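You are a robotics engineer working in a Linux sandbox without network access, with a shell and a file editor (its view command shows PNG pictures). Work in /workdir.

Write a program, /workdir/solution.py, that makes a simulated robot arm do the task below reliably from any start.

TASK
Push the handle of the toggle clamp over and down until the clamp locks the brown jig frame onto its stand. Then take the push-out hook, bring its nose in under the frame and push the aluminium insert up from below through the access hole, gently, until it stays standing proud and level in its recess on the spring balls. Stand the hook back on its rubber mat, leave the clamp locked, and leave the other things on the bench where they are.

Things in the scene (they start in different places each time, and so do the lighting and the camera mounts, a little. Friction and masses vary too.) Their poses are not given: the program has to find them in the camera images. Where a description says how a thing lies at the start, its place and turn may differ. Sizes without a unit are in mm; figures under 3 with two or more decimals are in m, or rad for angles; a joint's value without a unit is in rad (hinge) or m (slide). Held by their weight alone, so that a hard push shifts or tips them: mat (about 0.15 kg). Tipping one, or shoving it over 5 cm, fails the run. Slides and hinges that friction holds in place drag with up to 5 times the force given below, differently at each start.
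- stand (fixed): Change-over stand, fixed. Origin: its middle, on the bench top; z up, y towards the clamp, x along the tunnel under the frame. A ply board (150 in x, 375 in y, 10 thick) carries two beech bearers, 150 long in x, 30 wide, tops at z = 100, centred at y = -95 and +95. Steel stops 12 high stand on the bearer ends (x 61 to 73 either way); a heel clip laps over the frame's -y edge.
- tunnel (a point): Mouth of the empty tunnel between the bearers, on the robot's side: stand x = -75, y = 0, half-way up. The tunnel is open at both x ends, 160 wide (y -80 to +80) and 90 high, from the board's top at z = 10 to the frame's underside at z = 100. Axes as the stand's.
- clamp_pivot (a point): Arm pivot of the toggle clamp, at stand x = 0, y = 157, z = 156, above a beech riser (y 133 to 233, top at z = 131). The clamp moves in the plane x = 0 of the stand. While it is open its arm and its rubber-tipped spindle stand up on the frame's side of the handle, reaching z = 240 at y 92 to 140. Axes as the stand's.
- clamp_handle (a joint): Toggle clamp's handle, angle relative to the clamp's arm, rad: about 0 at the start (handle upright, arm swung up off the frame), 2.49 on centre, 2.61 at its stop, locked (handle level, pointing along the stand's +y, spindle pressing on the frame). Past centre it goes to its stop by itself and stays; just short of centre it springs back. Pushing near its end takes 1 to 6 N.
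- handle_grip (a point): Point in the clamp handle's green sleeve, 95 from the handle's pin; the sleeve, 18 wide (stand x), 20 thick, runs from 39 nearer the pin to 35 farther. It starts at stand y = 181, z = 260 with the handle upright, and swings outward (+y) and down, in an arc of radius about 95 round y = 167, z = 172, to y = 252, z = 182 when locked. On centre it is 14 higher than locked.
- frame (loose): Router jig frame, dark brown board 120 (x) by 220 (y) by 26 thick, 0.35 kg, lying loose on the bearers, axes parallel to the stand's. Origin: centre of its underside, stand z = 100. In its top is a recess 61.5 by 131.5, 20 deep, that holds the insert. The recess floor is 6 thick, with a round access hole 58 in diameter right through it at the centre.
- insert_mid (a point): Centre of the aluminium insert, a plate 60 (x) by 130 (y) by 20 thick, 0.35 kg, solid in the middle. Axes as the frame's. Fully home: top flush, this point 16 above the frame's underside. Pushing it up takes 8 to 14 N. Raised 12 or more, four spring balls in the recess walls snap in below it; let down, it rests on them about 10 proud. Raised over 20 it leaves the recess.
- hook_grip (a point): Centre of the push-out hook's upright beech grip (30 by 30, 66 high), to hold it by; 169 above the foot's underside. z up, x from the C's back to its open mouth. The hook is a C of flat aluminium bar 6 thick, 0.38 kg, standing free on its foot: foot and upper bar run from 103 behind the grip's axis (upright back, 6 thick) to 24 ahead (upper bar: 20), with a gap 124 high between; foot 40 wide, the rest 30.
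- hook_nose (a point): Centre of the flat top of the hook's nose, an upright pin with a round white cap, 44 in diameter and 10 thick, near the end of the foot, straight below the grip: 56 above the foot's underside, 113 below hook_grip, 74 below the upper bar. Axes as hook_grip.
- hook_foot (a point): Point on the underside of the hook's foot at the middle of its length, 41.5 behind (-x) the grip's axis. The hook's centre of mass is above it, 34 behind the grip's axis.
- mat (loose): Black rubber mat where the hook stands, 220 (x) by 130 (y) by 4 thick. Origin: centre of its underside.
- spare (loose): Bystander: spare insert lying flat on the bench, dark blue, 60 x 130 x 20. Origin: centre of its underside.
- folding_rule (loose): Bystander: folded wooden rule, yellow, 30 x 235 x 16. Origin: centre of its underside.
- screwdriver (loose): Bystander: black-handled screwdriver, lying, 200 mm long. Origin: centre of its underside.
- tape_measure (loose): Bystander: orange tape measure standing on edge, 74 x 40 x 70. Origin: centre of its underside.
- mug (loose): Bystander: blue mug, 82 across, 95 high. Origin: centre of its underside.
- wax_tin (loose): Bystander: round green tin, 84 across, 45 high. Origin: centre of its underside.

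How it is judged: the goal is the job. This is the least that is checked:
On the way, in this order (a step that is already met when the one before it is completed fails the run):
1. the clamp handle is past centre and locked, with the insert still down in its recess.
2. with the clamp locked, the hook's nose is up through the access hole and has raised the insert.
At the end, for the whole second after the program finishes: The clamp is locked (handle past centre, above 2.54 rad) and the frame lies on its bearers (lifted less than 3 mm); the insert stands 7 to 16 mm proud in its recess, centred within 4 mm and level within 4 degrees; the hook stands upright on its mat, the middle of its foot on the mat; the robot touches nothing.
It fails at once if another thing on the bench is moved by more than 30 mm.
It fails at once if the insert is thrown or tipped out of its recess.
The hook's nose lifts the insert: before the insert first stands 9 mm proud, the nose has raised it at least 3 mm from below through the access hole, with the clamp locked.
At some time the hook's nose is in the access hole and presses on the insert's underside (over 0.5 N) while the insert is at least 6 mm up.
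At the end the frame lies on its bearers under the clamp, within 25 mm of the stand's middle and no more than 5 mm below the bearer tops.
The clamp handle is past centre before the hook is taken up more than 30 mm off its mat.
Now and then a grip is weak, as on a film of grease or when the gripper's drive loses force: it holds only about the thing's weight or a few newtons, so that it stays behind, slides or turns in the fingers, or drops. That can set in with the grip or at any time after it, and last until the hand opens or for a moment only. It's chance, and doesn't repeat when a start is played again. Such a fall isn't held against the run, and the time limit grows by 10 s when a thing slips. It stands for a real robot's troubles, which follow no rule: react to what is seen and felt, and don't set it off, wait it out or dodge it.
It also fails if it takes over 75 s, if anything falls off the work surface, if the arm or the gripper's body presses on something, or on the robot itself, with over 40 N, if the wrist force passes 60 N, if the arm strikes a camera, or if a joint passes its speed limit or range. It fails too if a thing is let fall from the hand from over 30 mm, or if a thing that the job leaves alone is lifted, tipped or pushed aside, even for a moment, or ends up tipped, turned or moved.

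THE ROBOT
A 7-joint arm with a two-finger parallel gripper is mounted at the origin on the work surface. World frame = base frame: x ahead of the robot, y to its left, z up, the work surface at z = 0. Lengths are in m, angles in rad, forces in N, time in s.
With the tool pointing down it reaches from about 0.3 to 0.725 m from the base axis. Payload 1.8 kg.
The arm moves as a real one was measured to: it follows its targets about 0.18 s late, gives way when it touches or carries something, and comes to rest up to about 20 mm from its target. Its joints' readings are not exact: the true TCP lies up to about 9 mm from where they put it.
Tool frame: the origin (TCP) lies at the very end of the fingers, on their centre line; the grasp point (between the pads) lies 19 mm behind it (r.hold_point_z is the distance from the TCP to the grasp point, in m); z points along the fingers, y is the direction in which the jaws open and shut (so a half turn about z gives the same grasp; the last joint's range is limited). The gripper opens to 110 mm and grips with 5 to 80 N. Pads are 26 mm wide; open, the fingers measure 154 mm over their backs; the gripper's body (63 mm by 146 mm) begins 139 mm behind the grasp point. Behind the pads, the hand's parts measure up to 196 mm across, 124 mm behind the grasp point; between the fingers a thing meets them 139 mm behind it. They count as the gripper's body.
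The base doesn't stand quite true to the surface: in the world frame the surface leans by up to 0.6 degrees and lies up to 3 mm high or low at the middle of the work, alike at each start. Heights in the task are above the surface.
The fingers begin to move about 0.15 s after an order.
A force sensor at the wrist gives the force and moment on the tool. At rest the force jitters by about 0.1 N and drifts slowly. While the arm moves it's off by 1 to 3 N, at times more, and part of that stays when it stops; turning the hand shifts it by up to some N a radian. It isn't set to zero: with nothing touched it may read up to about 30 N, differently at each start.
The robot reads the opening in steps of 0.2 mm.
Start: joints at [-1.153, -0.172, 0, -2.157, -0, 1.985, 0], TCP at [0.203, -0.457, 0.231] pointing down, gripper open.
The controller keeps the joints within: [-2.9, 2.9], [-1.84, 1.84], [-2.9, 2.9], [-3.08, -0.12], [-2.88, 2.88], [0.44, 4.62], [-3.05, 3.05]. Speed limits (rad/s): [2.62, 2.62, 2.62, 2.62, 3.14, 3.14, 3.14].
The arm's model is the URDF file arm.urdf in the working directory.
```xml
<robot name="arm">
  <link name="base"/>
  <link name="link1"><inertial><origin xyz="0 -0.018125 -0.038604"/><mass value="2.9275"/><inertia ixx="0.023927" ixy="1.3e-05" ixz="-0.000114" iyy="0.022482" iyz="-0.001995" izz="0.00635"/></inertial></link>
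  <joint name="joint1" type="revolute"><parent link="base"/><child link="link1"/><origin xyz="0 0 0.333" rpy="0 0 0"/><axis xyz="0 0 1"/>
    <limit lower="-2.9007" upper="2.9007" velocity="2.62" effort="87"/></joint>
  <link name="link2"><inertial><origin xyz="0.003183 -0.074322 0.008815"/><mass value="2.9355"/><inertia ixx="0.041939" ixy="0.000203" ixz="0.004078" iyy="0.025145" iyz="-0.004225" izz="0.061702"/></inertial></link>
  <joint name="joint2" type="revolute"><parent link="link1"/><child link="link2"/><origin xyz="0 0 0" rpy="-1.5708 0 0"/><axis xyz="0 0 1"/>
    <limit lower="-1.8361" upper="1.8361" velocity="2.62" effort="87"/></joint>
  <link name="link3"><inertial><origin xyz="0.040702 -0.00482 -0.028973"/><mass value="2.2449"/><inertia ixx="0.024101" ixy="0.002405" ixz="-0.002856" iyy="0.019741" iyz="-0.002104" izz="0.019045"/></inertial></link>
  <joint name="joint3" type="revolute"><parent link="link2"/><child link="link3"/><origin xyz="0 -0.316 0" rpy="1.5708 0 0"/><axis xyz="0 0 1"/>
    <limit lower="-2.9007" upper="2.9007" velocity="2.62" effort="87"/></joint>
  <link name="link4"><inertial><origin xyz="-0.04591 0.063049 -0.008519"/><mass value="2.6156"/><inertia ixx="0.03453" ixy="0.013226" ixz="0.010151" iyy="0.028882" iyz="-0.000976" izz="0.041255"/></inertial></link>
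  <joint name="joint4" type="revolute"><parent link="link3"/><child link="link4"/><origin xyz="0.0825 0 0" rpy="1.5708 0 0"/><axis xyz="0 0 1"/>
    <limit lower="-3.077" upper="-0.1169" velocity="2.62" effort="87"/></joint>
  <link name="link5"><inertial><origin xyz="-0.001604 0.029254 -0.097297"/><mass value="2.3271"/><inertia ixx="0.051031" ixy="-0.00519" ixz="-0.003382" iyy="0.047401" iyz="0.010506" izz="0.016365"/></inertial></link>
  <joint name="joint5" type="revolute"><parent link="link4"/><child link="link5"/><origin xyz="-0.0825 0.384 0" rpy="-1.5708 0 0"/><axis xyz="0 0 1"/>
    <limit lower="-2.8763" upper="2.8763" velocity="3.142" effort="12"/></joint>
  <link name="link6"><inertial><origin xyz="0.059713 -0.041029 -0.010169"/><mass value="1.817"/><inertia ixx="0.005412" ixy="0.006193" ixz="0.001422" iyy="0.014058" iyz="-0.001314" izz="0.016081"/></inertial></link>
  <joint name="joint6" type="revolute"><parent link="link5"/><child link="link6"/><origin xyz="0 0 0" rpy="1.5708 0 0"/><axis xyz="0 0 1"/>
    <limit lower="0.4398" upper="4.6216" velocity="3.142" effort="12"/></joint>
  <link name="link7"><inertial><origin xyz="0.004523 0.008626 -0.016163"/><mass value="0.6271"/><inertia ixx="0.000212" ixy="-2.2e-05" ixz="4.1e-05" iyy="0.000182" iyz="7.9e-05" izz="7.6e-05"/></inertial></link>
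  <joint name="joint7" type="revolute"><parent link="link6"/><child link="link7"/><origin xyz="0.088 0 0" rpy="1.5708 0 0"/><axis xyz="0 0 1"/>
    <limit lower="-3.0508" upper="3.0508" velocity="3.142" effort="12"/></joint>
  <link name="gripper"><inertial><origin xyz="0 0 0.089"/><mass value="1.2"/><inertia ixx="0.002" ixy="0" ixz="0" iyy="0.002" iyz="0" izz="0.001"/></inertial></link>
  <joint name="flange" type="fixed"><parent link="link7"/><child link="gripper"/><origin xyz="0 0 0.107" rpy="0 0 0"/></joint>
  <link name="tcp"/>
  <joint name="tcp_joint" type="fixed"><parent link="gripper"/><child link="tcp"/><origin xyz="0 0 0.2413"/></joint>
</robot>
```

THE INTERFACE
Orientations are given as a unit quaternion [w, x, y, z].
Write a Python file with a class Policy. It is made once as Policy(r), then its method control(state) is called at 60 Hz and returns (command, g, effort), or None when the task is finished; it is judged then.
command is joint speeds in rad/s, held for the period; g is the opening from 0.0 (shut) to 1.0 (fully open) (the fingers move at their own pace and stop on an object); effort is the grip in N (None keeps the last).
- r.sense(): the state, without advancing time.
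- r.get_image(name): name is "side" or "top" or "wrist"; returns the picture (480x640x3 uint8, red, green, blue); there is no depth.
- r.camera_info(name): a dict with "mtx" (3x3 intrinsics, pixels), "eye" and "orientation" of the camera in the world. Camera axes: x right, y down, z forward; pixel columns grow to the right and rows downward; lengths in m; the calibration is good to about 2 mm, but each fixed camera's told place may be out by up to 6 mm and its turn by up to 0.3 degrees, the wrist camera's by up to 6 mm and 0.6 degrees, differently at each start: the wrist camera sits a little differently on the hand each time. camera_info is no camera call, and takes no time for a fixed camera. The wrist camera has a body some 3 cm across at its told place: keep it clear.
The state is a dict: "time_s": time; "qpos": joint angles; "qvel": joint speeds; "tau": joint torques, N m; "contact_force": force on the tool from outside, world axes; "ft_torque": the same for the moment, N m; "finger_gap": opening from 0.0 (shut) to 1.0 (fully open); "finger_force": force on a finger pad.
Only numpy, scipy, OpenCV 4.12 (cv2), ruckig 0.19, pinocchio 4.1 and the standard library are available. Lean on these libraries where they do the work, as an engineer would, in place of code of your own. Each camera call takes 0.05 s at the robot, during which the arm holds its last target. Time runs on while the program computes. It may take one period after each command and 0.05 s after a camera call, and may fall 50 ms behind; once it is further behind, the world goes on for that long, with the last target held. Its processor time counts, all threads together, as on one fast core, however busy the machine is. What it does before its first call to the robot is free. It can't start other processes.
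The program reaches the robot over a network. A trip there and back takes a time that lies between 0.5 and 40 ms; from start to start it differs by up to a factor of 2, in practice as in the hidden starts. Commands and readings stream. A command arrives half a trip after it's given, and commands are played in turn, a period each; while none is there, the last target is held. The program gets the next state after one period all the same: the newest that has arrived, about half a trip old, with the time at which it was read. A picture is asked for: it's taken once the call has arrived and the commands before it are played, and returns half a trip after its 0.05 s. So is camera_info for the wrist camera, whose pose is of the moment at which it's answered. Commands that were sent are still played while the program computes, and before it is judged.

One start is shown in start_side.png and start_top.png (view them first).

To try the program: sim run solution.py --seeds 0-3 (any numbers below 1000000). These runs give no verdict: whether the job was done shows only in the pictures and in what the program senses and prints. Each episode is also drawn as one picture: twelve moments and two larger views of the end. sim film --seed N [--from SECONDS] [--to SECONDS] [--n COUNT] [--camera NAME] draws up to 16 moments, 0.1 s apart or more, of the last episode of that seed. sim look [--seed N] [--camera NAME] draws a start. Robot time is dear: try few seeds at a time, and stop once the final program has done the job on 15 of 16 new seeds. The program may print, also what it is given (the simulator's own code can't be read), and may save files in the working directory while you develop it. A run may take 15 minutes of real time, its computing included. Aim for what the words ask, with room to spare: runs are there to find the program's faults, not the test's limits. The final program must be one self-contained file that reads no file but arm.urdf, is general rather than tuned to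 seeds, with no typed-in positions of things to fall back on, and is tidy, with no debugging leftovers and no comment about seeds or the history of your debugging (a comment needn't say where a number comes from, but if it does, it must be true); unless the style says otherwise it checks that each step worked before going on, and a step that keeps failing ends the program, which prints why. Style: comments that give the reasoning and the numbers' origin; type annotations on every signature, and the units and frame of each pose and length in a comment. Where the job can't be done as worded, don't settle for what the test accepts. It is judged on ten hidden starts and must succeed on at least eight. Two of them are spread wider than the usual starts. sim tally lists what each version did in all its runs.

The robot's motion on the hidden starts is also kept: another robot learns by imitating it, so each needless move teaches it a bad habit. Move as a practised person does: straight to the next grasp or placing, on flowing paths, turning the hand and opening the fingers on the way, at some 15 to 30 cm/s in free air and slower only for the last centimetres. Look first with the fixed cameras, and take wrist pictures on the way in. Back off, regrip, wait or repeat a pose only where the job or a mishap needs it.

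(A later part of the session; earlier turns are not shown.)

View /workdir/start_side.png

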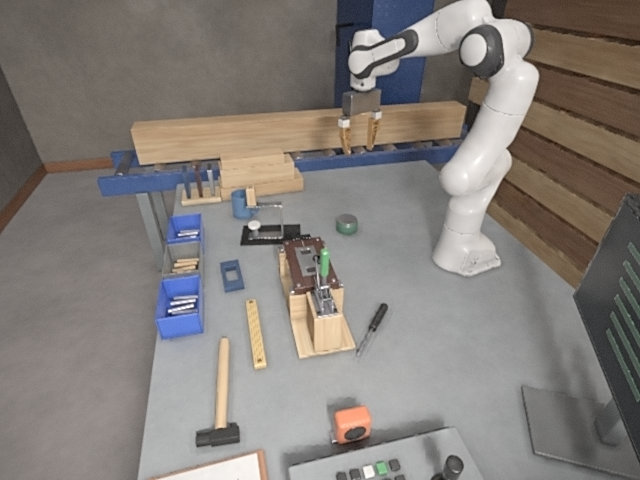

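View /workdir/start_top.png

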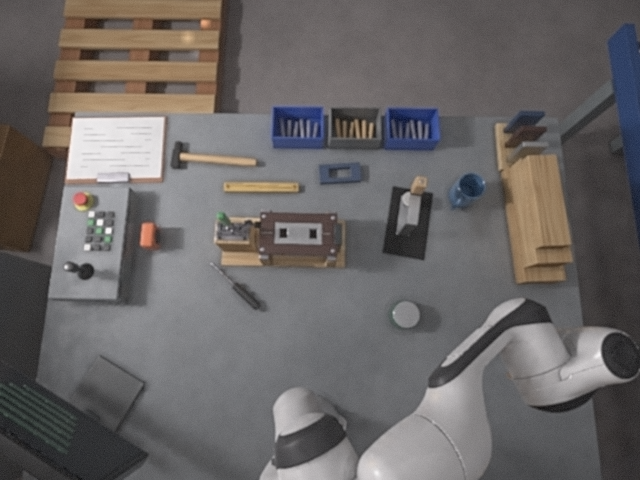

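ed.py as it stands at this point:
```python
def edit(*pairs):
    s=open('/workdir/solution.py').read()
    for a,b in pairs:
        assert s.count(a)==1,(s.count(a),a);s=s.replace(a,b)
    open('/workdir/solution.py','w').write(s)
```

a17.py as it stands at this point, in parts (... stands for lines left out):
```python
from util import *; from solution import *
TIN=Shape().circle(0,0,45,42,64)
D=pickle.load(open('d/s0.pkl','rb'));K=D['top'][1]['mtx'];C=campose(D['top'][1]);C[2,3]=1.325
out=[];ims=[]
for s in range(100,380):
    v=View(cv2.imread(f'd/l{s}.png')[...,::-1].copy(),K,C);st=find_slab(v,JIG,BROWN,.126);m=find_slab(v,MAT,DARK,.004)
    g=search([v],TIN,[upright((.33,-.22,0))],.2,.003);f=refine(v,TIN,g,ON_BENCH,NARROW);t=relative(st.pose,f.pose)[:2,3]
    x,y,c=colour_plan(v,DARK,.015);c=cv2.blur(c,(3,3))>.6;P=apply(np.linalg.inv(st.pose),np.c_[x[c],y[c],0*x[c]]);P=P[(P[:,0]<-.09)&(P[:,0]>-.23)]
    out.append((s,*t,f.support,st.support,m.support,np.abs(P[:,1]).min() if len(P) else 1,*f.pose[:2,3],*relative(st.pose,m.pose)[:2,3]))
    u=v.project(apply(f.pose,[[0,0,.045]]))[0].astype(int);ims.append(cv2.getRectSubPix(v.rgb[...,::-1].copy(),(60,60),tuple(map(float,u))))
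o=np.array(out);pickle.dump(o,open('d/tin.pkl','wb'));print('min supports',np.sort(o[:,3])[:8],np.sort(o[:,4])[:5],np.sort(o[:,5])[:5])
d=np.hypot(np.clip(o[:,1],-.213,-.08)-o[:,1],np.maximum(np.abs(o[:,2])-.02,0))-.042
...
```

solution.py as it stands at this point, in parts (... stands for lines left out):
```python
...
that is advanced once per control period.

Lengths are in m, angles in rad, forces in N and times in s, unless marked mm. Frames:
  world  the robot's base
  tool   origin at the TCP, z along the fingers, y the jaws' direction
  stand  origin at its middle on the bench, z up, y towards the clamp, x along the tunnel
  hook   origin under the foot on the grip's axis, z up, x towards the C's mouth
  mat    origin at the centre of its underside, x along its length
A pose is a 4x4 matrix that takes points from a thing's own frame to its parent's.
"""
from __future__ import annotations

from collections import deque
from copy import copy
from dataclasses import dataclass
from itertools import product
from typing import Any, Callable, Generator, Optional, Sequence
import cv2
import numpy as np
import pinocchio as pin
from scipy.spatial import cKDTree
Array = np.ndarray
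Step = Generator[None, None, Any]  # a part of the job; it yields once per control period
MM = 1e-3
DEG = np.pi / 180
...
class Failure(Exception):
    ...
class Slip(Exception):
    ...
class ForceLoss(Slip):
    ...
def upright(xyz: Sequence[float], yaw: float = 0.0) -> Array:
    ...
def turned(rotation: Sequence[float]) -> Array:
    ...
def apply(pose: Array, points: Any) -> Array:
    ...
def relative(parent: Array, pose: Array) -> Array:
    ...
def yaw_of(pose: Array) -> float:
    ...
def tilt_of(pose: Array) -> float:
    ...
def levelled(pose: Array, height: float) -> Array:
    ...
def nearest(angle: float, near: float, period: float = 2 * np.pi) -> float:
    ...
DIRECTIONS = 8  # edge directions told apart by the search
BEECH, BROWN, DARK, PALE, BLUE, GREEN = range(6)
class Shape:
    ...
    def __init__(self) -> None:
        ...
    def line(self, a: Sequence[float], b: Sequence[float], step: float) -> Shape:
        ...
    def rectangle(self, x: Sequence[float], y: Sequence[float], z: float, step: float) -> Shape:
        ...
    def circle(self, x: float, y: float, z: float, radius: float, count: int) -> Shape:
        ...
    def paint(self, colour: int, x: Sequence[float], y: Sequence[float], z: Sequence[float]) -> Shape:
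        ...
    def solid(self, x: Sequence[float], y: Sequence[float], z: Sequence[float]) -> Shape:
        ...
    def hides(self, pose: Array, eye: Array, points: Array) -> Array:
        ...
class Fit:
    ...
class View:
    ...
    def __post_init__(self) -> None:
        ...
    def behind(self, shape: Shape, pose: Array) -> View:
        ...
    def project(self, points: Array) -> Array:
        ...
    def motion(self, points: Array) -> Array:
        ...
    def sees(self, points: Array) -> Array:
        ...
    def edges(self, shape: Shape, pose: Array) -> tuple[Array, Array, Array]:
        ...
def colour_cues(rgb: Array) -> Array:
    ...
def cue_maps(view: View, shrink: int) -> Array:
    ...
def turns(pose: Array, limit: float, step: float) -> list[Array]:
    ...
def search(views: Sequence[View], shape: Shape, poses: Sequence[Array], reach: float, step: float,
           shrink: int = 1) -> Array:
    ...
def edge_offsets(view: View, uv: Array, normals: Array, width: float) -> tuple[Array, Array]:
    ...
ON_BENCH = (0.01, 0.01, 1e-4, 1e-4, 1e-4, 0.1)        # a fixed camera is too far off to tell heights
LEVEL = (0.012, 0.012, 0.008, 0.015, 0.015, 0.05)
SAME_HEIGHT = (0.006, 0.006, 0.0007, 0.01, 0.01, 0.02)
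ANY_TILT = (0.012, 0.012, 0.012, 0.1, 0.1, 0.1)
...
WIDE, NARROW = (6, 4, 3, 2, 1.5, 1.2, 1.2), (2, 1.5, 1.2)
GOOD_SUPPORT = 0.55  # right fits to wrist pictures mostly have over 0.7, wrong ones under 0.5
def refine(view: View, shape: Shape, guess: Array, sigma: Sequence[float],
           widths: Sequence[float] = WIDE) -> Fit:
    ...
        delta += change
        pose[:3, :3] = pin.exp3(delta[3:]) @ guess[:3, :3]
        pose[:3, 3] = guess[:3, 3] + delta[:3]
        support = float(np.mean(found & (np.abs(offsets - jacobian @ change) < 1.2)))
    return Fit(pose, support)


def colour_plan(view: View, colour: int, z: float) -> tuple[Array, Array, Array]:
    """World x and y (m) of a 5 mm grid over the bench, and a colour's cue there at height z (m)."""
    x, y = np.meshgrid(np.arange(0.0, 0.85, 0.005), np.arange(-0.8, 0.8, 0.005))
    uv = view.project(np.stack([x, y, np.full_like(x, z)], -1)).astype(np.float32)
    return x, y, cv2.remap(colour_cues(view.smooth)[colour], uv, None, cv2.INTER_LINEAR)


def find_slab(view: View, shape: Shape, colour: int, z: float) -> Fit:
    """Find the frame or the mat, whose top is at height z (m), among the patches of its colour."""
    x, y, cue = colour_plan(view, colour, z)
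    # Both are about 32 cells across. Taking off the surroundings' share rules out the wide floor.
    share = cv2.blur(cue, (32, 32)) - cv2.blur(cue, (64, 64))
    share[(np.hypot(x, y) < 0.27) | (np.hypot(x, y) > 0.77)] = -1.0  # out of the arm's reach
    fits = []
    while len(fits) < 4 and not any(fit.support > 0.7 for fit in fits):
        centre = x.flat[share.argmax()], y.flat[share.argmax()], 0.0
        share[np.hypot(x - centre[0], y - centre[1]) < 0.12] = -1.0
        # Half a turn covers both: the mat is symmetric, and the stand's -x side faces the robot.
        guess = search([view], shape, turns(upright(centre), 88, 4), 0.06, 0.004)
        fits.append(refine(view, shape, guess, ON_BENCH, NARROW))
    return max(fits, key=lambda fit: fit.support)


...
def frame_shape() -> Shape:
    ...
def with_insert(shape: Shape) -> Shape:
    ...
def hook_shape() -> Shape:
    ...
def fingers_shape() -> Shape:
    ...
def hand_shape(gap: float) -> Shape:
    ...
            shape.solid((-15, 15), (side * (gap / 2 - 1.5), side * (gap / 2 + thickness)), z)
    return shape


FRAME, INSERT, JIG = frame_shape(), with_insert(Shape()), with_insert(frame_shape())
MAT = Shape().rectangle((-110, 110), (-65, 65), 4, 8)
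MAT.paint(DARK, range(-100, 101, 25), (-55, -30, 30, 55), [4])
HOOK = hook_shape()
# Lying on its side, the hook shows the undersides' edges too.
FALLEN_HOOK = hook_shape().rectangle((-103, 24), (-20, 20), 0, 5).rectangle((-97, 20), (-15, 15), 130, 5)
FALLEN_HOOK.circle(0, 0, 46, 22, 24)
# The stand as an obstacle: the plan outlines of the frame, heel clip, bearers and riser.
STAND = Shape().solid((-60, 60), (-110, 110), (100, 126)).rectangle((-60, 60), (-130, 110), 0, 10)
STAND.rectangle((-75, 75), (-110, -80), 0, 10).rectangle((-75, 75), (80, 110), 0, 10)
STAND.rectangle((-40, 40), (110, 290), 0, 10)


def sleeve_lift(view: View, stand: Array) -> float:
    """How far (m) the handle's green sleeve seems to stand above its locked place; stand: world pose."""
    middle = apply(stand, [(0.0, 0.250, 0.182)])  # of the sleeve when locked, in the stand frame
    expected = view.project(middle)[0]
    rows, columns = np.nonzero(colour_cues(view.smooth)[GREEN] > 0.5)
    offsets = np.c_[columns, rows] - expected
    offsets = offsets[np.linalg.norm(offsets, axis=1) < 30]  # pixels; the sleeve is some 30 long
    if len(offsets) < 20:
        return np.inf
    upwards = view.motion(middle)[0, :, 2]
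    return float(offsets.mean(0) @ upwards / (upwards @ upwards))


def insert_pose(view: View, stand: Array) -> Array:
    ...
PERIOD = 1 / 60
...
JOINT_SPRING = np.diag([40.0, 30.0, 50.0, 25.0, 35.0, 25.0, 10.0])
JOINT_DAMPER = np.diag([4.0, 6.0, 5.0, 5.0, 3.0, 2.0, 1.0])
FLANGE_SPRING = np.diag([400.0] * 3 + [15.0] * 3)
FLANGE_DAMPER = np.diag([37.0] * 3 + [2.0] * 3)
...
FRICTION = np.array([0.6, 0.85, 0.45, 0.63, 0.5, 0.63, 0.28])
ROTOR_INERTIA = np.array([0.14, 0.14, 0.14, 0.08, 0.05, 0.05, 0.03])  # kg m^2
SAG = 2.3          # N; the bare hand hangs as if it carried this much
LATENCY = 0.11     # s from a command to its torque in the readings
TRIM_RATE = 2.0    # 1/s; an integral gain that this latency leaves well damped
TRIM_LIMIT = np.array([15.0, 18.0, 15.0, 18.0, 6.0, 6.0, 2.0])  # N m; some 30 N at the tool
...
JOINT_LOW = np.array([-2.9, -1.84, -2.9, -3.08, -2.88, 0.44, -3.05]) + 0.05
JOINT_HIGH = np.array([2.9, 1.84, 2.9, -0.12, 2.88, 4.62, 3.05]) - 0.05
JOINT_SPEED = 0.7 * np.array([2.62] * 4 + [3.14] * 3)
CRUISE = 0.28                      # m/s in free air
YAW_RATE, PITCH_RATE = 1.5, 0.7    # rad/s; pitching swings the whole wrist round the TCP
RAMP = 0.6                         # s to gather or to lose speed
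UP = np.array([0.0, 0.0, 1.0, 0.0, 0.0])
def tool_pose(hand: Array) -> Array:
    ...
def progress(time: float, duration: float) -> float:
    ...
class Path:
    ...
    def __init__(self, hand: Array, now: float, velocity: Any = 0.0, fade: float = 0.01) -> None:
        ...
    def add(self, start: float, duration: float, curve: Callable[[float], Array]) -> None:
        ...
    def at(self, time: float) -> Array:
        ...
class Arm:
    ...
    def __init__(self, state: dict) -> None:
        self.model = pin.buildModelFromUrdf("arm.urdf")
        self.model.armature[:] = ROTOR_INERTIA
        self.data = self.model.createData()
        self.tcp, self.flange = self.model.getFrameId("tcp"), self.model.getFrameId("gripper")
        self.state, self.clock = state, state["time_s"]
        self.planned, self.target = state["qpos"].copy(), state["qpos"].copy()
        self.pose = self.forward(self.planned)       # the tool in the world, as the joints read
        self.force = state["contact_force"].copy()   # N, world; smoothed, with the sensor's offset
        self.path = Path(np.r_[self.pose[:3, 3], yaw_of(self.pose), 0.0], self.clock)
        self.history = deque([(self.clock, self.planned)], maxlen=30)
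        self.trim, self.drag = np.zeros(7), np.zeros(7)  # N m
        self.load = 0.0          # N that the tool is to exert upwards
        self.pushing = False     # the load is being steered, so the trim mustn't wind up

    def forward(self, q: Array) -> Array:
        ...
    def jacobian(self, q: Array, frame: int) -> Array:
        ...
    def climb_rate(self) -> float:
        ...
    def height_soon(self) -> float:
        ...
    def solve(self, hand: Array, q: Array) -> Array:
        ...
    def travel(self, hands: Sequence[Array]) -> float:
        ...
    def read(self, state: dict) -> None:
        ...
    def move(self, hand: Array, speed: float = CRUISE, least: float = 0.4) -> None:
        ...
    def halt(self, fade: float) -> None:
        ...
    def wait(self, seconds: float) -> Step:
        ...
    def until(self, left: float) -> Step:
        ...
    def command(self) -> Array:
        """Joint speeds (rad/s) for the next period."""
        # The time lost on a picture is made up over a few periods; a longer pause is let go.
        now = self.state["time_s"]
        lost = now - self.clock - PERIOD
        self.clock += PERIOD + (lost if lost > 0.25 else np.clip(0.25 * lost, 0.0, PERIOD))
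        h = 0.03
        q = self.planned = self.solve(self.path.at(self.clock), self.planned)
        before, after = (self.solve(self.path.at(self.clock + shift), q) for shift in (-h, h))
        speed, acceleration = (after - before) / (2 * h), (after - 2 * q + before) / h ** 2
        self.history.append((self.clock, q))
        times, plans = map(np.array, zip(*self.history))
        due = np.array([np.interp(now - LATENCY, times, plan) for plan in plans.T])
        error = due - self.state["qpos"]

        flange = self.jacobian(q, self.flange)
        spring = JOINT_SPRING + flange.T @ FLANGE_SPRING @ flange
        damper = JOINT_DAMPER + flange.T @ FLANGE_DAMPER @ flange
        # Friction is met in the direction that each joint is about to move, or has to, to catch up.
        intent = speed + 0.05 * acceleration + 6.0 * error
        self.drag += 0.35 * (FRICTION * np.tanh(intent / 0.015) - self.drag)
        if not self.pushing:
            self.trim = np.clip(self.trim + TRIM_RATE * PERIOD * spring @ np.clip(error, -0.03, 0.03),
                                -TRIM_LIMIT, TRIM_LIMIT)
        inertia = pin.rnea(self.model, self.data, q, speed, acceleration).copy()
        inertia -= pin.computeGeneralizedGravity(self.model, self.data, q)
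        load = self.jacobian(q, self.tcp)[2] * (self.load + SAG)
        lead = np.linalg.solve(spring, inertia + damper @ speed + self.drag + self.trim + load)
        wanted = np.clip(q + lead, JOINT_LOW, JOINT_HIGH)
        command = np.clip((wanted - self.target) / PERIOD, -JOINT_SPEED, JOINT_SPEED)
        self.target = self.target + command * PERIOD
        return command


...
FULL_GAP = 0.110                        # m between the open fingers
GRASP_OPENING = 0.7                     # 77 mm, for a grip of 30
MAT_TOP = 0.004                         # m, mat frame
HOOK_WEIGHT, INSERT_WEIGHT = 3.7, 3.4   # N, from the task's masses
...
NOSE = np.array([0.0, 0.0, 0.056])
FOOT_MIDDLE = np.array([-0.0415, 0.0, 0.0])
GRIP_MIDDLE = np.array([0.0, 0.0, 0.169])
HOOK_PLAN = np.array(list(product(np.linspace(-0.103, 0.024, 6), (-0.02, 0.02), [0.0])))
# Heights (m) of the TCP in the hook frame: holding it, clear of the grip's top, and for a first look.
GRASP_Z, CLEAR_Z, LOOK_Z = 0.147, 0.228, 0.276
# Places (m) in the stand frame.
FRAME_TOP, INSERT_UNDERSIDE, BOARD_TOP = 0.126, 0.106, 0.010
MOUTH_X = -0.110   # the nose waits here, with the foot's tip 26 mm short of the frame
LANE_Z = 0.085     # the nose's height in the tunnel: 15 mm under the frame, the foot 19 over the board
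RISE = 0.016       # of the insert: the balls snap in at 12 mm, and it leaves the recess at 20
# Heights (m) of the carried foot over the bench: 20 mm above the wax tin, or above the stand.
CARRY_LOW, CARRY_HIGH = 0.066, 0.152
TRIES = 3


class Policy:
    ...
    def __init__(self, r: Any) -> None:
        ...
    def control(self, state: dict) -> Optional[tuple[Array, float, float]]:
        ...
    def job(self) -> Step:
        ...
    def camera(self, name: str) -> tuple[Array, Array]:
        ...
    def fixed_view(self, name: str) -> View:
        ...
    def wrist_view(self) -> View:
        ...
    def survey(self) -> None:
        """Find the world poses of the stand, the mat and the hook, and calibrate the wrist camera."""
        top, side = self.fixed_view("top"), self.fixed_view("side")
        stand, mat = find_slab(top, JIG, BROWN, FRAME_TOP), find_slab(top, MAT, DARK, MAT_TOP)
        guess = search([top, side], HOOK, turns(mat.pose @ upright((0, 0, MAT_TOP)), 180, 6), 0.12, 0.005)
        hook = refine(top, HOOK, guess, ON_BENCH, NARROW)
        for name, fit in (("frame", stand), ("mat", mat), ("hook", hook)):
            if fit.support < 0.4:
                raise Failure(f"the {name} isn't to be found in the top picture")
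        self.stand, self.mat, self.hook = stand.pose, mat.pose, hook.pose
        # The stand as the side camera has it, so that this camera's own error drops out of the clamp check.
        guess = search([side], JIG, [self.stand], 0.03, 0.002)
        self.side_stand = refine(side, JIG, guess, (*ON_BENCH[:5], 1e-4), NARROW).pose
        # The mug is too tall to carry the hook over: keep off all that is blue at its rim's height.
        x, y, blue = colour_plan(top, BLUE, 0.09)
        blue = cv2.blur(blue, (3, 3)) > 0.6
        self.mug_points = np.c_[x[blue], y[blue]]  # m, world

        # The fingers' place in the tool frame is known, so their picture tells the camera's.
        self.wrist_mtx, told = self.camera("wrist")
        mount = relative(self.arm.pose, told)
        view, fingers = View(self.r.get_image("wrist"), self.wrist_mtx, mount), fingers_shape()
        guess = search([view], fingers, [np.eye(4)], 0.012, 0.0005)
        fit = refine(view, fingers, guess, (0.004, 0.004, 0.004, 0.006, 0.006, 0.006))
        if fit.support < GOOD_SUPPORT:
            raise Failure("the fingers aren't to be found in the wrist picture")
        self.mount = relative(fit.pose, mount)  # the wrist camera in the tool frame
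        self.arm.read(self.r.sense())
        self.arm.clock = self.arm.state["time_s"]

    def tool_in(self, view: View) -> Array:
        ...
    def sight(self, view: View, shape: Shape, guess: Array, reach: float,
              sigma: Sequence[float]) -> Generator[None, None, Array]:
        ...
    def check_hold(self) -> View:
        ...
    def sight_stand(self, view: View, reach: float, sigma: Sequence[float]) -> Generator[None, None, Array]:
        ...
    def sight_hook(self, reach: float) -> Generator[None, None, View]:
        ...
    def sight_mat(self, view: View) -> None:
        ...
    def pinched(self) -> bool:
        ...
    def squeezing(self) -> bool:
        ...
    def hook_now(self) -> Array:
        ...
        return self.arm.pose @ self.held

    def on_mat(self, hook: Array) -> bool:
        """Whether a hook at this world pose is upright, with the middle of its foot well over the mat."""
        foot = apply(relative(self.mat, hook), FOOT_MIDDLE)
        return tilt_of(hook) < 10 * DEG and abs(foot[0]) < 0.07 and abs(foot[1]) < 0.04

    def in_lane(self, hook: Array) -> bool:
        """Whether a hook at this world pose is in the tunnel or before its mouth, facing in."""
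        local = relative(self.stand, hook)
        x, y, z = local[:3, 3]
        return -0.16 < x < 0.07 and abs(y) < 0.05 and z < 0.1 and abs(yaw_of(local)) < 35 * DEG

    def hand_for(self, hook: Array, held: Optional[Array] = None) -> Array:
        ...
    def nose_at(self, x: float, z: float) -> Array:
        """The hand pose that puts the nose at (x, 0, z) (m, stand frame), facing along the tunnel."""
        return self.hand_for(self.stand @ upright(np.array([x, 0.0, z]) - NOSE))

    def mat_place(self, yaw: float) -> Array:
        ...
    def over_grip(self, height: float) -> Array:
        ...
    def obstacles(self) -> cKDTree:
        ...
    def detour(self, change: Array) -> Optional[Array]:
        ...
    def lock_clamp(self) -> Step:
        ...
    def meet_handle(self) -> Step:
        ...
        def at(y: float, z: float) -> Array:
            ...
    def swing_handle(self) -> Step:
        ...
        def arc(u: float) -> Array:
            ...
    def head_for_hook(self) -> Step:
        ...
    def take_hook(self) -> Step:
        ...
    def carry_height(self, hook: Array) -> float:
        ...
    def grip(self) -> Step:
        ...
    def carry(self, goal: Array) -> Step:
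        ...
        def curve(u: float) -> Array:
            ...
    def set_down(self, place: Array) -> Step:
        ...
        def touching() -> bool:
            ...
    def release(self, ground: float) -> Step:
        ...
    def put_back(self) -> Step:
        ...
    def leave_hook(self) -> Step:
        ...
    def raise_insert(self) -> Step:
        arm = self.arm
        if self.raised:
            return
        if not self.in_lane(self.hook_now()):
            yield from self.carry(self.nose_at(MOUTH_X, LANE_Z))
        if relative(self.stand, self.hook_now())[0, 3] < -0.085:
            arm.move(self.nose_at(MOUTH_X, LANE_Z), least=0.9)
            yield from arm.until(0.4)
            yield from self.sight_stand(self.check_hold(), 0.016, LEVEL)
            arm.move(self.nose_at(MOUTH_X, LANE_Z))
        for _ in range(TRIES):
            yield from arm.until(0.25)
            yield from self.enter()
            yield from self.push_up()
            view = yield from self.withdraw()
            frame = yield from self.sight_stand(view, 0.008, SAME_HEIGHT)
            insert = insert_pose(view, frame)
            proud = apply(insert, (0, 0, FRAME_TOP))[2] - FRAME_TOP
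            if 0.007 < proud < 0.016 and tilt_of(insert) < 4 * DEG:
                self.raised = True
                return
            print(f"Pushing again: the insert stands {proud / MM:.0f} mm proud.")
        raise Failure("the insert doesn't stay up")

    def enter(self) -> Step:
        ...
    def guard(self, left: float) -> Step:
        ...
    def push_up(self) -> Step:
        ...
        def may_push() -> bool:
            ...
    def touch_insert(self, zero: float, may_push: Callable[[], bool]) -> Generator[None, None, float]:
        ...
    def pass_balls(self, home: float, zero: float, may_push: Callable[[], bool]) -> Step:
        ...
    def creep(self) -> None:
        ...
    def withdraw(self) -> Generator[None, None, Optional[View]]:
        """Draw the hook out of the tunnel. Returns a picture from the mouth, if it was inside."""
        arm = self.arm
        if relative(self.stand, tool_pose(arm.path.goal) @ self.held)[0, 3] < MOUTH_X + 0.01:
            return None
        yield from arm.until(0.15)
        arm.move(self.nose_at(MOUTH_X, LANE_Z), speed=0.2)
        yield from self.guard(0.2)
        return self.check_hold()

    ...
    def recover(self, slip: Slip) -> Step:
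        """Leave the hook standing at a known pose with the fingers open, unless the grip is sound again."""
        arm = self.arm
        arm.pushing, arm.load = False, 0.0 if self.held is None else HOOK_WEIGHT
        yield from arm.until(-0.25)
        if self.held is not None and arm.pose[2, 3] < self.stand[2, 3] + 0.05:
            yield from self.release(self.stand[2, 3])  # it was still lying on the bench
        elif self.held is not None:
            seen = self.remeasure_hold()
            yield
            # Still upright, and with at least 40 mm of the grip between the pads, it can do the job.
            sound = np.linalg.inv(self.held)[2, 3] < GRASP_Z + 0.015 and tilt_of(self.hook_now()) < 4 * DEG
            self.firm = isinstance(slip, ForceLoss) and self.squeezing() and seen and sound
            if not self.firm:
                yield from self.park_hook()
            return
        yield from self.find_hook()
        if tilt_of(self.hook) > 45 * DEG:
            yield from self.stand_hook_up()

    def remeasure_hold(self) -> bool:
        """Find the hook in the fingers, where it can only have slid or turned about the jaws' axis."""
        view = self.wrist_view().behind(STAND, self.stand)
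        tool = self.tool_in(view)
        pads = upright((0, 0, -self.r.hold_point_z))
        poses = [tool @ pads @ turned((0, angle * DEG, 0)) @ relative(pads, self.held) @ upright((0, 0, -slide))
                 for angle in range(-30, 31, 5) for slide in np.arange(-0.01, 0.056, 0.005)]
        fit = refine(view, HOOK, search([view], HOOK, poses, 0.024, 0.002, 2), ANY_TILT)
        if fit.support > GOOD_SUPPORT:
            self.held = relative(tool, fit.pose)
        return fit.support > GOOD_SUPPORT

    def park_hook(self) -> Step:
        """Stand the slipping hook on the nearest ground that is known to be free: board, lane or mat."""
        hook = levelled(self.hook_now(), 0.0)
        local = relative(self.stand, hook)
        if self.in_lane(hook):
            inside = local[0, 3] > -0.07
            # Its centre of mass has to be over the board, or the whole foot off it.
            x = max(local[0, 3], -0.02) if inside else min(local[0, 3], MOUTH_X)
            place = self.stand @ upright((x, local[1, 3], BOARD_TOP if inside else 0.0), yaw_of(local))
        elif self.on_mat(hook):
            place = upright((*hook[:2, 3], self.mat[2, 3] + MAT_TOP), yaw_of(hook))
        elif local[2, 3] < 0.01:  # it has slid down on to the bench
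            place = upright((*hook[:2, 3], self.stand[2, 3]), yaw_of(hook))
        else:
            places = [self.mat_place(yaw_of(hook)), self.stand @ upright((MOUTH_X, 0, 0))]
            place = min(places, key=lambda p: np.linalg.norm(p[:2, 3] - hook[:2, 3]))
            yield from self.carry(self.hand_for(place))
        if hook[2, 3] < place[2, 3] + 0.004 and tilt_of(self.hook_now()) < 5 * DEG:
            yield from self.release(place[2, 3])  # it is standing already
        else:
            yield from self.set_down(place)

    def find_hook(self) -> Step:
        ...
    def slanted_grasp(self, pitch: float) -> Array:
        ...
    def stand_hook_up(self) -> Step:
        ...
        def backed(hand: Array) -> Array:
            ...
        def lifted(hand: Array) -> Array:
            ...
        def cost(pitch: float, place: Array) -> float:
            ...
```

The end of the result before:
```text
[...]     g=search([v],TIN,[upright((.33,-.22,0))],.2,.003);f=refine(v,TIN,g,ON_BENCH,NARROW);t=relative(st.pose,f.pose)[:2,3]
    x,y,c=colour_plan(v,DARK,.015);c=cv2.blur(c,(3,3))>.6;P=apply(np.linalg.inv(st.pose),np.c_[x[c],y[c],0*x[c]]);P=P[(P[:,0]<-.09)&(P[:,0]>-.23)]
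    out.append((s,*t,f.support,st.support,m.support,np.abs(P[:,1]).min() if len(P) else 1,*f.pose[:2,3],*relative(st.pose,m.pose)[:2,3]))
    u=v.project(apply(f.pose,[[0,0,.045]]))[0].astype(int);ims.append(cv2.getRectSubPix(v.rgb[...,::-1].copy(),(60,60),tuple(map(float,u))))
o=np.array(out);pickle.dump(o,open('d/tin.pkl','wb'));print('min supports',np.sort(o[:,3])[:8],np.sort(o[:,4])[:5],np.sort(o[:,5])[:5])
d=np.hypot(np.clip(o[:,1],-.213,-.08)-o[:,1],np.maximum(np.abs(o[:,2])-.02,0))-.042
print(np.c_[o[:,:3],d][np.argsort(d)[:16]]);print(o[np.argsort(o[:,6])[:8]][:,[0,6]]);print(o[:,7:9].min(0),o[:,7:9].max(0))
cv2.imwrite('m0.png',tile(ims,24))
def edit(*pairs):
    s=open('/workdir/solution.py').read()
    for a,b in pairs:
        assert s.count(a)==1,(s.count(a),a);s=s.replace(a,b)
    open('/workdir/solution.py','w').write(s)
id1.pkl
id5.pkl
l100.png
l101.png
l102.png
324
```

```bash
cd /workdir && sed -n 1305,1400p solution.py; wc -l solution.py; cat util.py; sim tally | tail -30
```

View /workdir/d/l114.png

View /workdir/d/l288.png

```text
        # 5 mm past the grip's axis leaves the pads' lower corners just clear of the ground.
        hand[:3] = apply(tool_pose(hand), (0, 0, 0.005))
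        return hand

    def stand_hook_up(self) -> Step:
        """Take the lying hook with the hand slanting one way, and stand it on the mat slanting the other."""
        arm, tree = self.arm, self.obstacles()
        high = self.mat[2, 3] + 0.33  # world z (m) of the TCP at which the hook swings clear of all

        def backed(hand: Array) -> Array:
            return np.r_[apply(tool_pose(hand), (0, 0, -0.07)), hand[3:]]

        def lifted(hand: Array) -> Array:
            return hand + UP * (high - hand[2])

        def cost(pitch: float, place: Array) -> float:
            grasp = self.slanted_grasp(pitch)
            down = self.hand_for(place, relative(tool_pose(grasp), self.hook))
            # The hand's corners, fingers to body (m, tool frame), must keep off what they're level with.
            corners = apply(tool_pose(grasp), [(x * u, y * v, z) for u, v in product((-1, 0, 1), repeat=2)
                                               for x, y, z in ((0.013, 0.035, 0.0), (0.02, 0.06, -0.08),
                                                               (0.035, 0.075, -0.145), (0.085, 0.075, -0.22))])
            if tree.query(corners[corners[:, 2] < 0.14, :2])[0].min() < 0.008:
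                return np.inf
            way = [lifted(backed(grasp)), backed(grasp), grasp, lifted(grasp), lifted(down), down]
            return arm.travel(way) + 5.0 * abs(abs(pitch) - 45 * DEG)  # an even split is the safest

        places = [self.mat_place(yaw_of(self.mat) + turn) for turn in (0.0, np.pi)]
        options = list(product(np.array([-45, 45, -30, 30, -15, 15]) * DEG, places))
        costs = [cost(*option) for option in options]
        if min(costs) == np.inf:
            raise Failure("the hook has fallen where the hand can't stand it up")
        pitch, place = options[int(np.argmin(costs))]
        self.opening = 0.5
        yield
        arm.move(lifted(backed(self.slanted_grasp(pitch))), least=0.8)
        yield from arm.until(0.4)
        arm.move(backed(self.slanted_grasp(pitch)))
        yield from arm.until(0.0)
        self.hook = yield from self.sight(self.wrist_view(), FALLEN_HOOK, self.hook, 0.012, LEVEL)
        arm.move(backed(self.slanted_grasp(pitch)))
        arm.move(self.slanted_grasp(pitch), speed=0.1)
        yield from arm.until(-0.1)
        yield from self.grip()
        arm.move(lifted(arm.path.goal))
        yield from arm.until(0.4)
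        arm.move(lifted(self.hand_for(place)), least=1.5)
        yield from arm.until(0.0)
        self.remeasure_hold()
        yield
        arm.move(lifted(self.hand_for(place)))
        yield from self.set_down(place)
1356 solution.py
import pickle,cv2,numpy as np,pinocchio as pin,time
from scipy.spatial.transform import Rotation as Ro
np.set_printoptions(precision=4,suppress=True,linewidth=170)
def campose(c):
    C=np.eye(4);C[:3,:3]=Ro.from_quat(np.roll(c['orientation'],-1)).as_matrix();C[:3,3]=c['eye'];return C
def run(g):
    try:
        while True: next(g)
    except StopIteration as e: return e.value
def draw(v,items,scale=3,box=None):
    im=cv2.resize(v.rgb[...,::-1],None,fx=scale,fy=scale,interpolation=cv2.INTER_CUBIC)
    for (sh,p),col in zip(items,[(0,0,255),(0,255,0),(255,0,0),(0,255,255)]):
        for u in v.project(v.edges(sh,p)[0]): cv2.circle(im,tuple(int(round(a)) for a in (u+.5)*scale-.5),1,col,-1)
    if box: im=im[int(box[1]*scale):int(box[3]*scale),int(box[0]*scale):int(box[2]*scale)]
    return im
def tile(ims,n):
    ims=list(ims)
    while len(ims)%n: ims.append(np.zeros_like(ims[0]))
    return np.vstack([np.hstack(ims[i:i+n]) for i in range(0,len(ims),n)])
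M=pin.buildModelFromUrdf('arm.urdf');DD=M.createData();FID=M.getFrameId('tcp')
def fk(q):
    pin.framesForwardKinematics(M,DD,np.array(q));return DD.oMf[FID].homogeneous
def plot(t,panels,fn,W=1600,H=200,marks=()):
    out=[];cols=[(0,0,220),(0,150,0),(220,0,0),(0,150,200),(200,0,200),(150,150,0),(0,0,0)]
    X=lambda a:(50+(np.asarray(a)-t[0])/(t[-1]-t[0])*(W-60))
    for name,y in panels:
        y=np.asarray(y,float).reshape(len(t),-1);im=np.full((H,W,3),255,np.uint8);lo,hi=np.nanmin(y),np.nanmax(y)+1e-9
        Y=lambda a:H-12-(a-lo)/(hi-lo)*(H-24)
        st=10**np.floor(np.log10((hi-lo)/3));st*= 5 if (hi-lo)/st>20 else 2 if (hi-lo)/st>8 else 1
        for a in np.arange(np.ceil(lo/st)*st,hi,st):
            cv2.line(im,(50,int(Y(a))),(W,int(Y(a))),(220,220,220));cv2.putText(im,'%.4g'%round(a,6),(0,int(Y(a))+4),0,.4,(0,0,0))
        for a in np.arange(np.ceil(t[0]),t[-1],1):
            cv2.line(im,(int(X(a)),0),(int(X(a)),H),(220,220,220));cv2.putText(im,'%g'%a,(int(X(a)),H-2),0,.4,(0,0,0))
        for k in range(y.shape[1]): cv2.polylines(im,[np.c_[X(t),Y(y[:,k])].astype(np.int32)],False,cols[k%7],1,cv2.LINE_AA)
        cv2.putText(im,name,(60,14),0,.5,(0,0,0));im[-1]=0;out.append(im)
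    cv2.imwrite(fn,np.vstack(out))
versions 1-2: 26 runs
version 3, idrun.py: 2 runs, on seeds 1,5; peak wrist force 3 N, highest fall 0 mm, largest shift of a thing to be left alone 0 mm
version 4, dev.py: 1 runs, on seeds 5; peak wrist force 10 N, highest fall 0 mm, largest shift of a thing to be left alone 0 mm
version 5, dev.py: 3 runs, on seeds 1-3; peak wrist force 9 N, highest fall 0 mm, largest shift of a thing to be left alone 0 mm
version 6, dev.py: 3 runs, on seeds 3-4,18; peak wrist force 10 N, highest fall 0 mm, largest shift of a thing to be left alone 0 mm
version 7, dev.py: 1 runs, on seeds 6; peak wrist force 9 N, highest fall 0 mm, largest shift of a thing to be left alone 0 mm
version 8, dev.py: 1 runs, on seeds 7; peak wrist force 10 N, highest fall 0 mm, largest shift of a thing to be left alone 0 mm
version 9, dev.py: 1 runs, on seeds 8; peak wrist force 5 N, highest fall 48 mm, largest shift of a thing to be left alone 0 mm
version 10, dev.py: 1 runs, on seeds 8; peak wrist force 10 N, highest fall 40 mm, largest shift of a thing to be left alone 0 mm
version 11, dev.py: 1 runs, on seeds 12; peak wrist force 20 N, highest fall 11 mm, largest shift of a thing to be left alone 0 mm
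version 12, dev.py: 1 runs, on seeds 12; peak wrist force 7 N, highest fall 15 mm, largest shift of a thing to be left alone 0 mm
version 13, dev.py: 2 runs, on seeds 12; peak wrist force 10 N, highest fall 10 mm, largest shift of a thing to be left alone 0 mm
version 14, dev.py: 6 runs, on seeds 104,107-108,113-114,119; peak wrist force 21 N, highest fall 10 mm, largest shift of a thing to be left alone 12 mm
The program as it stands hasn't run.
```

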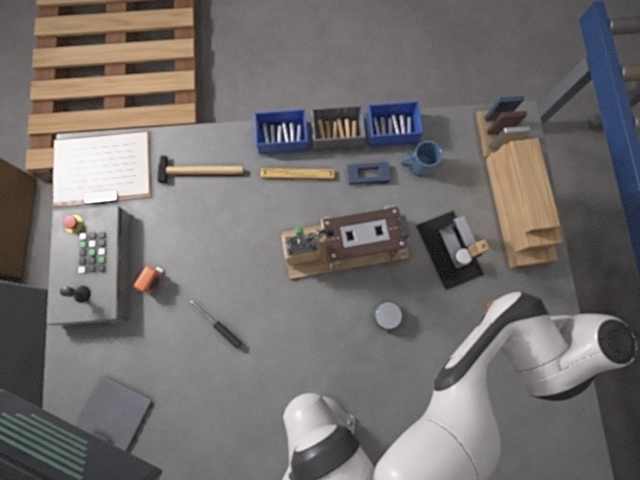

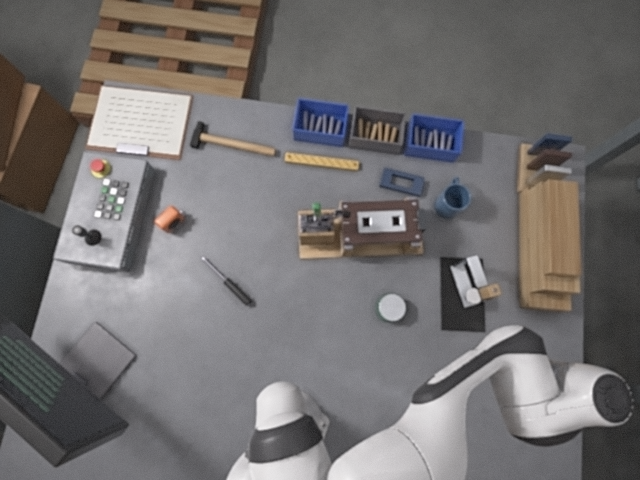

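```bash
cd /workdir && cp solution.py bak14.py && cat > e1.py <<'EOF'
from ed import edit
edit(
('''  mat    origin at the centre''','''  lane   the stand frame, turned about z so that x runs along the hook's way in
  mat    origin at the centre'''),
('''HOOK = hook_shape()
''','''TIN = Shape().circle(0, 0, 45, 42, 64)  # its lid is grey like the bench, so only the outline tells it
HOOK = hook_shape()
'''),
('''def sleeve_lift(''','''def find_clutter(view: View, stand: Array, mat: Array) -> Array:
    """Points (m, stand frame) of the things that lie before the tunnel; stand and mat: world poses."""
    x, y, cue = colour_plan(view, (DARK, BEECH, BLUE), 0.02)
    found = cv2.blur(cue, (3, 3)) > 0.6
    points = np.c_[x[found], y[found], np.zeros(found.sum())]
    # The mat is no obstacle, and the hook will have left it.
    points = points[(np.abs(apply(np.linalg.inv(mat), points)[:, :2]) > (0.125, 0.08)).any(1)]
    guess = search([view], TIN, [stand @ upright((-0.23, 0, 0))], 0.1, 0.003)
    tin = refine(view, TIN, guess, ON_BENCH, NARROW)
    if tin.support > 0.3:
        points = np.vstack([points, apply(tin.pose, TIN.points)])
    points = apply(np.linalg.inv(stand), points)
    return points[points[:, 0] < -0.11]  # nearer in, it's the stand itself and its shadow


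def sleeve_lift('''),
('''def colour_plan(view: View, colour: int, z: float) -> tuple[Array, Array, Array]:
    """World x and y (m) of a 5 mm grid over the bench, and a colour's cue there at height z (m)."""''',
'''def colour_plan(view: View, colours: Sequence[int], z: float) -> tuple[Array, Array, Array]:
    """World x and y (m) of a 5 mm grid over the bench, and the colours' cue there at height z (m)."""'''),
('''colour_cues(view.smooth)[colour], uv''','''colour_cues(view.smooth)[list(colours)].max(0), uv'''),
('colour_plan(view, colour, z)','colour_plan(view, [colour], z)'),
('colour_plan(top, BLUE, 0.09)','colour_plan(top, [BLUE], 0.09)'),
('colour_plan(view, (DARK, BEECH, BLUE), 0.02)','colour_plan(view, [DARK, BEECH, BLUE], 0.02)'),
# clock
('''        self.state, self.clock = state, state["time_s"]
''','''        self.state, self.clock = state, state["time_s"]
        self.paused = 0.0        # s by which the plan's clock has been stopped, all told
'''),
('''        # The time lost on a picture is made up over a few periods; a longer pause is let go.
        now = self.state["time_s"]
        lost = now - self.clock - PERIOD
        self.clock += PERIOD + (lost if lost > 0.25 else np.clip(0.25 * lost, 0.0, PERIOD))
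''','''        # The time lost on a picture is made up over a few periods; a longer pause stops the clock.
        lost = self.state["time_s"] - self.paused - self.clock - PERIOD
        if lost > 0.25:
            self.paused, lost = self.paused + lost, 0.0
        now = self.state["time_s"] - self.paused
        self.clock += PERIOD + np.clip(0.25 * lost, 0.0, PERIOD)
'''),
('''        self.arm.clock = self.arm.state["time_s"]
''',''),
# lane
('''MOUTH_X = -0.110   # the nose waits here, with the foot's tip 26 mm short of the frame
''',''),
('''TRIES = 3

''','''TRIES = 3


def plan_lane(clutter: Array) -> tuple[float, float]:
    """The straightest way in to the access hole that clears the clutter (m, stand frame) by 20 mm, or
    else the clearest. Returns its turn (rad) from the stand's x, and its mouth's x (m, lane frame)."""
    points = np.vstack([clutter, [(-0.075, -0.08, 0.0), (-0.075, 0.08, 0.0)]])  # and the bearers' corners
    lanes = []
    for turn in sorted(np.arange(-30, 31, 3) * DEG, key=abs):
        # With the nose at the mouth, the foot's leading corner is 26 mm short of the frame.
        mouth = -0.024 - (0.086 + 0.02 * abs(np.sin(turn))) / np.cos(turn)
        x, y, _ = apply(upright((0, 0, 0), -turn), points).T
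        room = np.maximum(mouth - 0.103 - x, np.abs(y) - 0.022).min()  # behind the heel, beside the cap
        lanes.append((min(room, 0.02), turn, mouth))
    return max(lanes, key=lambda lane: lane[0])[1:]

'''),
('''        self.mug_points = np.c_[x[blue], y[blue]]  # m, world
''','''        self.mug_points = np.c_[x[blue], y[blue]]  # m, world
        self.lane_turn, self.mouth = plan_lane(find_clutter(top, self.stand, self.mat))
'''),
('''    def in_lane(self, hook: Array) -> bool:''','''    def lane(self) -> Array:
        """World pose of the lane frame."""
        return self.stand @ upright((0, 0, 0), self.lane_turn)

    def in_lane(self, hook: Array) -> bool:'''),
('''        local = relative(self.stand, hook)
        x, y, z = local[:3, 3]
        return -0.16 < x''','''        local = relative(self.lane(), hook)
        x, y, z = local[:3, 3]
        return self.mouth - 0.05 < x'''),
('''(m, stand frame), facing along the tunnel."""
        return self.hand_for(self.stand @''','''(m, lane frame), facing along the lane."""
        return self.hand_for(self.lane() @'''),
('''self.carry(self.nose_at(MOUTH_X, LANE_Z))
        if relative(self.stand, self.hook_now())[0, 3] < -0.085:
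            arm.move(self.nose_at(MOUTH_X, LANE_Z), least=0.9)
            yield from arm.until(0.4)
            yield from self.sight_stand(self.check_hold(), 0.016, LEVEL)
            arm.move(self.nose_at(MOUTH_X, LANE_Z))''','''self.carry(self.nose_at(self.mouth, LANE_Z))
        if relative(self.lane(), self.hook_now())[0, 3] < self.mouth + 0.025:
            arm.move(self.nose_at(self.mouth, LANE_Z), least=0.9)
            yield from self.guard(0.4)
            yield from self.sight_stand(self.check_hold(), 0.016, LEVEL)
            arm.move(self.nose_at(self.mouth, LANE_Z))'''),
('''        if relative(self.stand, tool_pose(arm.path.goal) @ self.held)[0, 3] < MOUTH_X + 0.01:''',
'''        if relative(self.lane(), tool_pose(arm.path.goal) @ self.held)[0, 3] < self.mouth + 0.01:'''),
('arm.move(self.nose_at(MOUTH_X, LANE_Z), speed=0.2)','arm.move(self.nose_at(self.mouth, LANE_Z), speed=0.2)'),
('''        local = relative(self.stand, hook)
        if self.in_lane(hook):''','''        local = relative(self.lane(), hook)
        if self.in_lane(hook):'''),
('''min(local[0, 3], MOUTH_X)
            place = self.stand @''','''min(local[0, 3], self.mouth)
            place = self.lane() @'''),
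('self.stand @ upright((MOUTH_X, 0, 0))','self.lane() @ upright((self.mouth, 0, 0))'),
('''            if 0.007 < proud < 0.016 and''','''            # It rests either on the balls, about 10 mm proud, or at home; the camera is good to 2 or 3.
            if 0.006 < proud < 0.016 and'''),
# recovery
('''            seen = self.remeasure_hold()
            yield
            # Still upright, and with at least 40 mm of the grip between the pads, it can do the job.
            sound = np.linalg.inv(self.held)[2, 3] < GRASP_Z + 0.015 and tilt_of(self.hook_now()) < 4 * DEG
            self.firm = isinstance(slip, ForceLoss) and self.squeezing() and seen and sound
''','''            before = np.linalg.inv(self.held)[2, 3]  # the TCP's height in the hook frame
            seen = self.remeasure_hold()
            yield
            after = np.linalg.inv(self.held)[2, 3]
            # Still upright, and with at least 40 mm of the grip between the pads, it can do the job,
            # unless it has slid in spite of full force: then it will slide on.
            sound = seen and after < GRASP_Z + 0.015 and tilt_of(self.hook_now()) < 4 * DEG
            self.firm = sound and self.squeezing() and (isinstance(slip, ForceLoss) or after < before + 0.003)
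'''),
('''        poses = [tool @ pads @ turned((0, angle * DEG, 0)) @ relative(pads, self.held) @ upright((0, 0, -slide))
                 for angle in range(-30, 31, 5) for slide in np.arange(-0.01, 0.056, 0.005)]
        fit = refine(view, HOOK, search([view], HOOK, poses, 0.024, 0.002, 2), ANY_TILT)
''','''
        def match(angles: Sequence[int]) -> Fit:
            """The best fit, starting from these turns (degrees)."""
            swung = [tool @ pads @ turned((0, angle * DEG, 0)) @ relative(pads, self.held) for angle in angles]
            poses = [pose @ upright((0, 0, -slide)) for pose in swung for slide in np.arange(-10, 56, 5) * MM]
            return refine(view, HOOK, search([view], HOOK, poses, 0.024, 0.002, 2), ANY_TILT)

        # Seen from above, a turn looks much like a shift, so it's believed only if it fits clearly better.
        fit = match([0])
        if fit.support < 0.7:
            other = match(range(-30, 31, 5))
            fit = other if other.support > fit.support + 0.1 else fit
'''),
)
EOF
python3 e1.py; grep -n "MOUTH_X" solution.py; awk 'length>110{print FILENAME": "FNR": "length}' solution.py
cat > a18.py <<'EOF'
from util import *; import solution as S; from solution import *
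D=pickle.load(open('d/s0.pkl','rb'));K=D['top'][1]['mtx'];C=campose(D['top'][1]);C[2,3]=1.325
T={int(r[0]):r for r in pickle.load(open('d/tin.pkl','rb'))}
ims=[];rows=[]
for s in range(100,380):
    v=View(cv2.imread(f'd/l{s}.png')[...,::-1].copy(),K,C);st=find_slab(v,JIG,BROWN,.126);m=find_slab(v,MAT,DARK,.004)
    t0=time.process_time();c=find_clutter(v,st.pose,m.pose);turn,mouth=plan_lane(c);dt=time.process_time()-t0
    f=refine(v,TIN,search([v],TIN,[st.pose@upright((-.23,0,0))],.1,.003),ON_BENCH,NARROW);p=relative(st.pose,f.pose)[:2,3]
    rows.append((s,f.support,np.linalg.norm(p-T[s][1:3]),*T[s][1:3],*p,turn/DEG,m.support))
    if abs(turn)>1e-6 or m.support<.55:
        im=v.rgb[...,::-1].copy();W=apply(st.pose,c)
        for u in v.project(W+[0,0,.0]*(W[:,2:]<.01)): cv2.circle(im,tuple(u.round().astype(int)),0,(0,0,255))
        L=st.pose@upright((0,0,0),turn);P=apply(L,[(mouth-.103,-.02,.04),(mouth-.103,.02,.04),(0,.02,.04),(0,-.02,.04)]);cv2.polylines(im,[v.project(P).round().astype(np.int32)],True,(0,255,0))
        cv2.polylines(im,[v.project(apply(m.pose,[(-.11,-.065,0),(.11,-.065,0),(.11,.065,0),(-.11,.065,0)])).round().astype(np.int32)],True,(255,255,0))
        im=im[170:390,270:530].copy();cv2.putText(im,f'{s} {turn/DEG:.0f} m{m.support:.2f}',(2,212),0,.5,(0,255,255));ims.append(im)
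o=np.array(rows);pickle.dump(o,open('d/lane.pkl','wb'));print(dt,len(ims))
print('true',np.sort(o[o[:,2]<.006,1])[:10],(o[:,2]<.006).sum());w=o[o[:,2]>.006];print(w[np.argsort(-w[:,1])[:10]])
print('missed',o[(o[:,2]>.006)&(np.abs(o[:,4])<.09)])
cv2.imwrite('m0.png',tile(ims[:36],6))
EOF
python3 a18.py
```

```text
solution.py: 1285: 111
solution.py: 1376: 111
0.020770624000000737 18
true [0.4531 0.4844 0.5312 0.5781 0.5938 0.6094 0.6719 0.6719 0.7188 0.7344] 15
[[297.       0.875    0.0098  -0.2582  -0.0949  -0.2651  -0.0879   0.       0.8953]
 [152.       0.7031   0.0108  -0.2568  -0.1113  -0.2643  -0.1035   0.       0.8605]
 [130.       0.6875   0.0096  -0.1716  -0.1102  -0.1692  -0.1009   0.       0.8256]
 [138.       0.6875   0.0104  -0.2581  -0.106   -0.2627  -0.0966   0.       0.9535]
 [120.       0.6719   0.0087  -0.328   -0.1042  -0.3228  -0.0972   0.       0.8837]
 [359.       0.6562   0.0132  -0.3067  -0.0996  -0.3107  -0.087    0.       0.9302]
 [341.       0.625    0.0105  -0.2965  -0.0944  -0.3051  -0.0884   0.       0.9419]
 [223.       0.625    0.0132  -0.281   -0.1266  -0.2883  -0.1156   0.       0.8372]
 [278.       0.5938   0.0123  -0.2737  -0.1068  -0.2781  -0.0953   0.       0.9535]
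 [178.       0.5625   0.007   -0.1772  -0.1122  -0.1841  -0.1105   0.       0.8256]]
missed [[103.       0.4062   0.1517  -0.4618  -0.079   -0.3101  -0.0794   0.       0.9535]
 [114.       0.4219   0.0093  -0.2352  -0.0252  -0.2288  -0.0319 -15.       0.8023]
 [329.       0.1875   0.2961  -0.399   -0.0857  -0.1232   0.0219   0.       0.9419]]
```

View /workdir/m0.png

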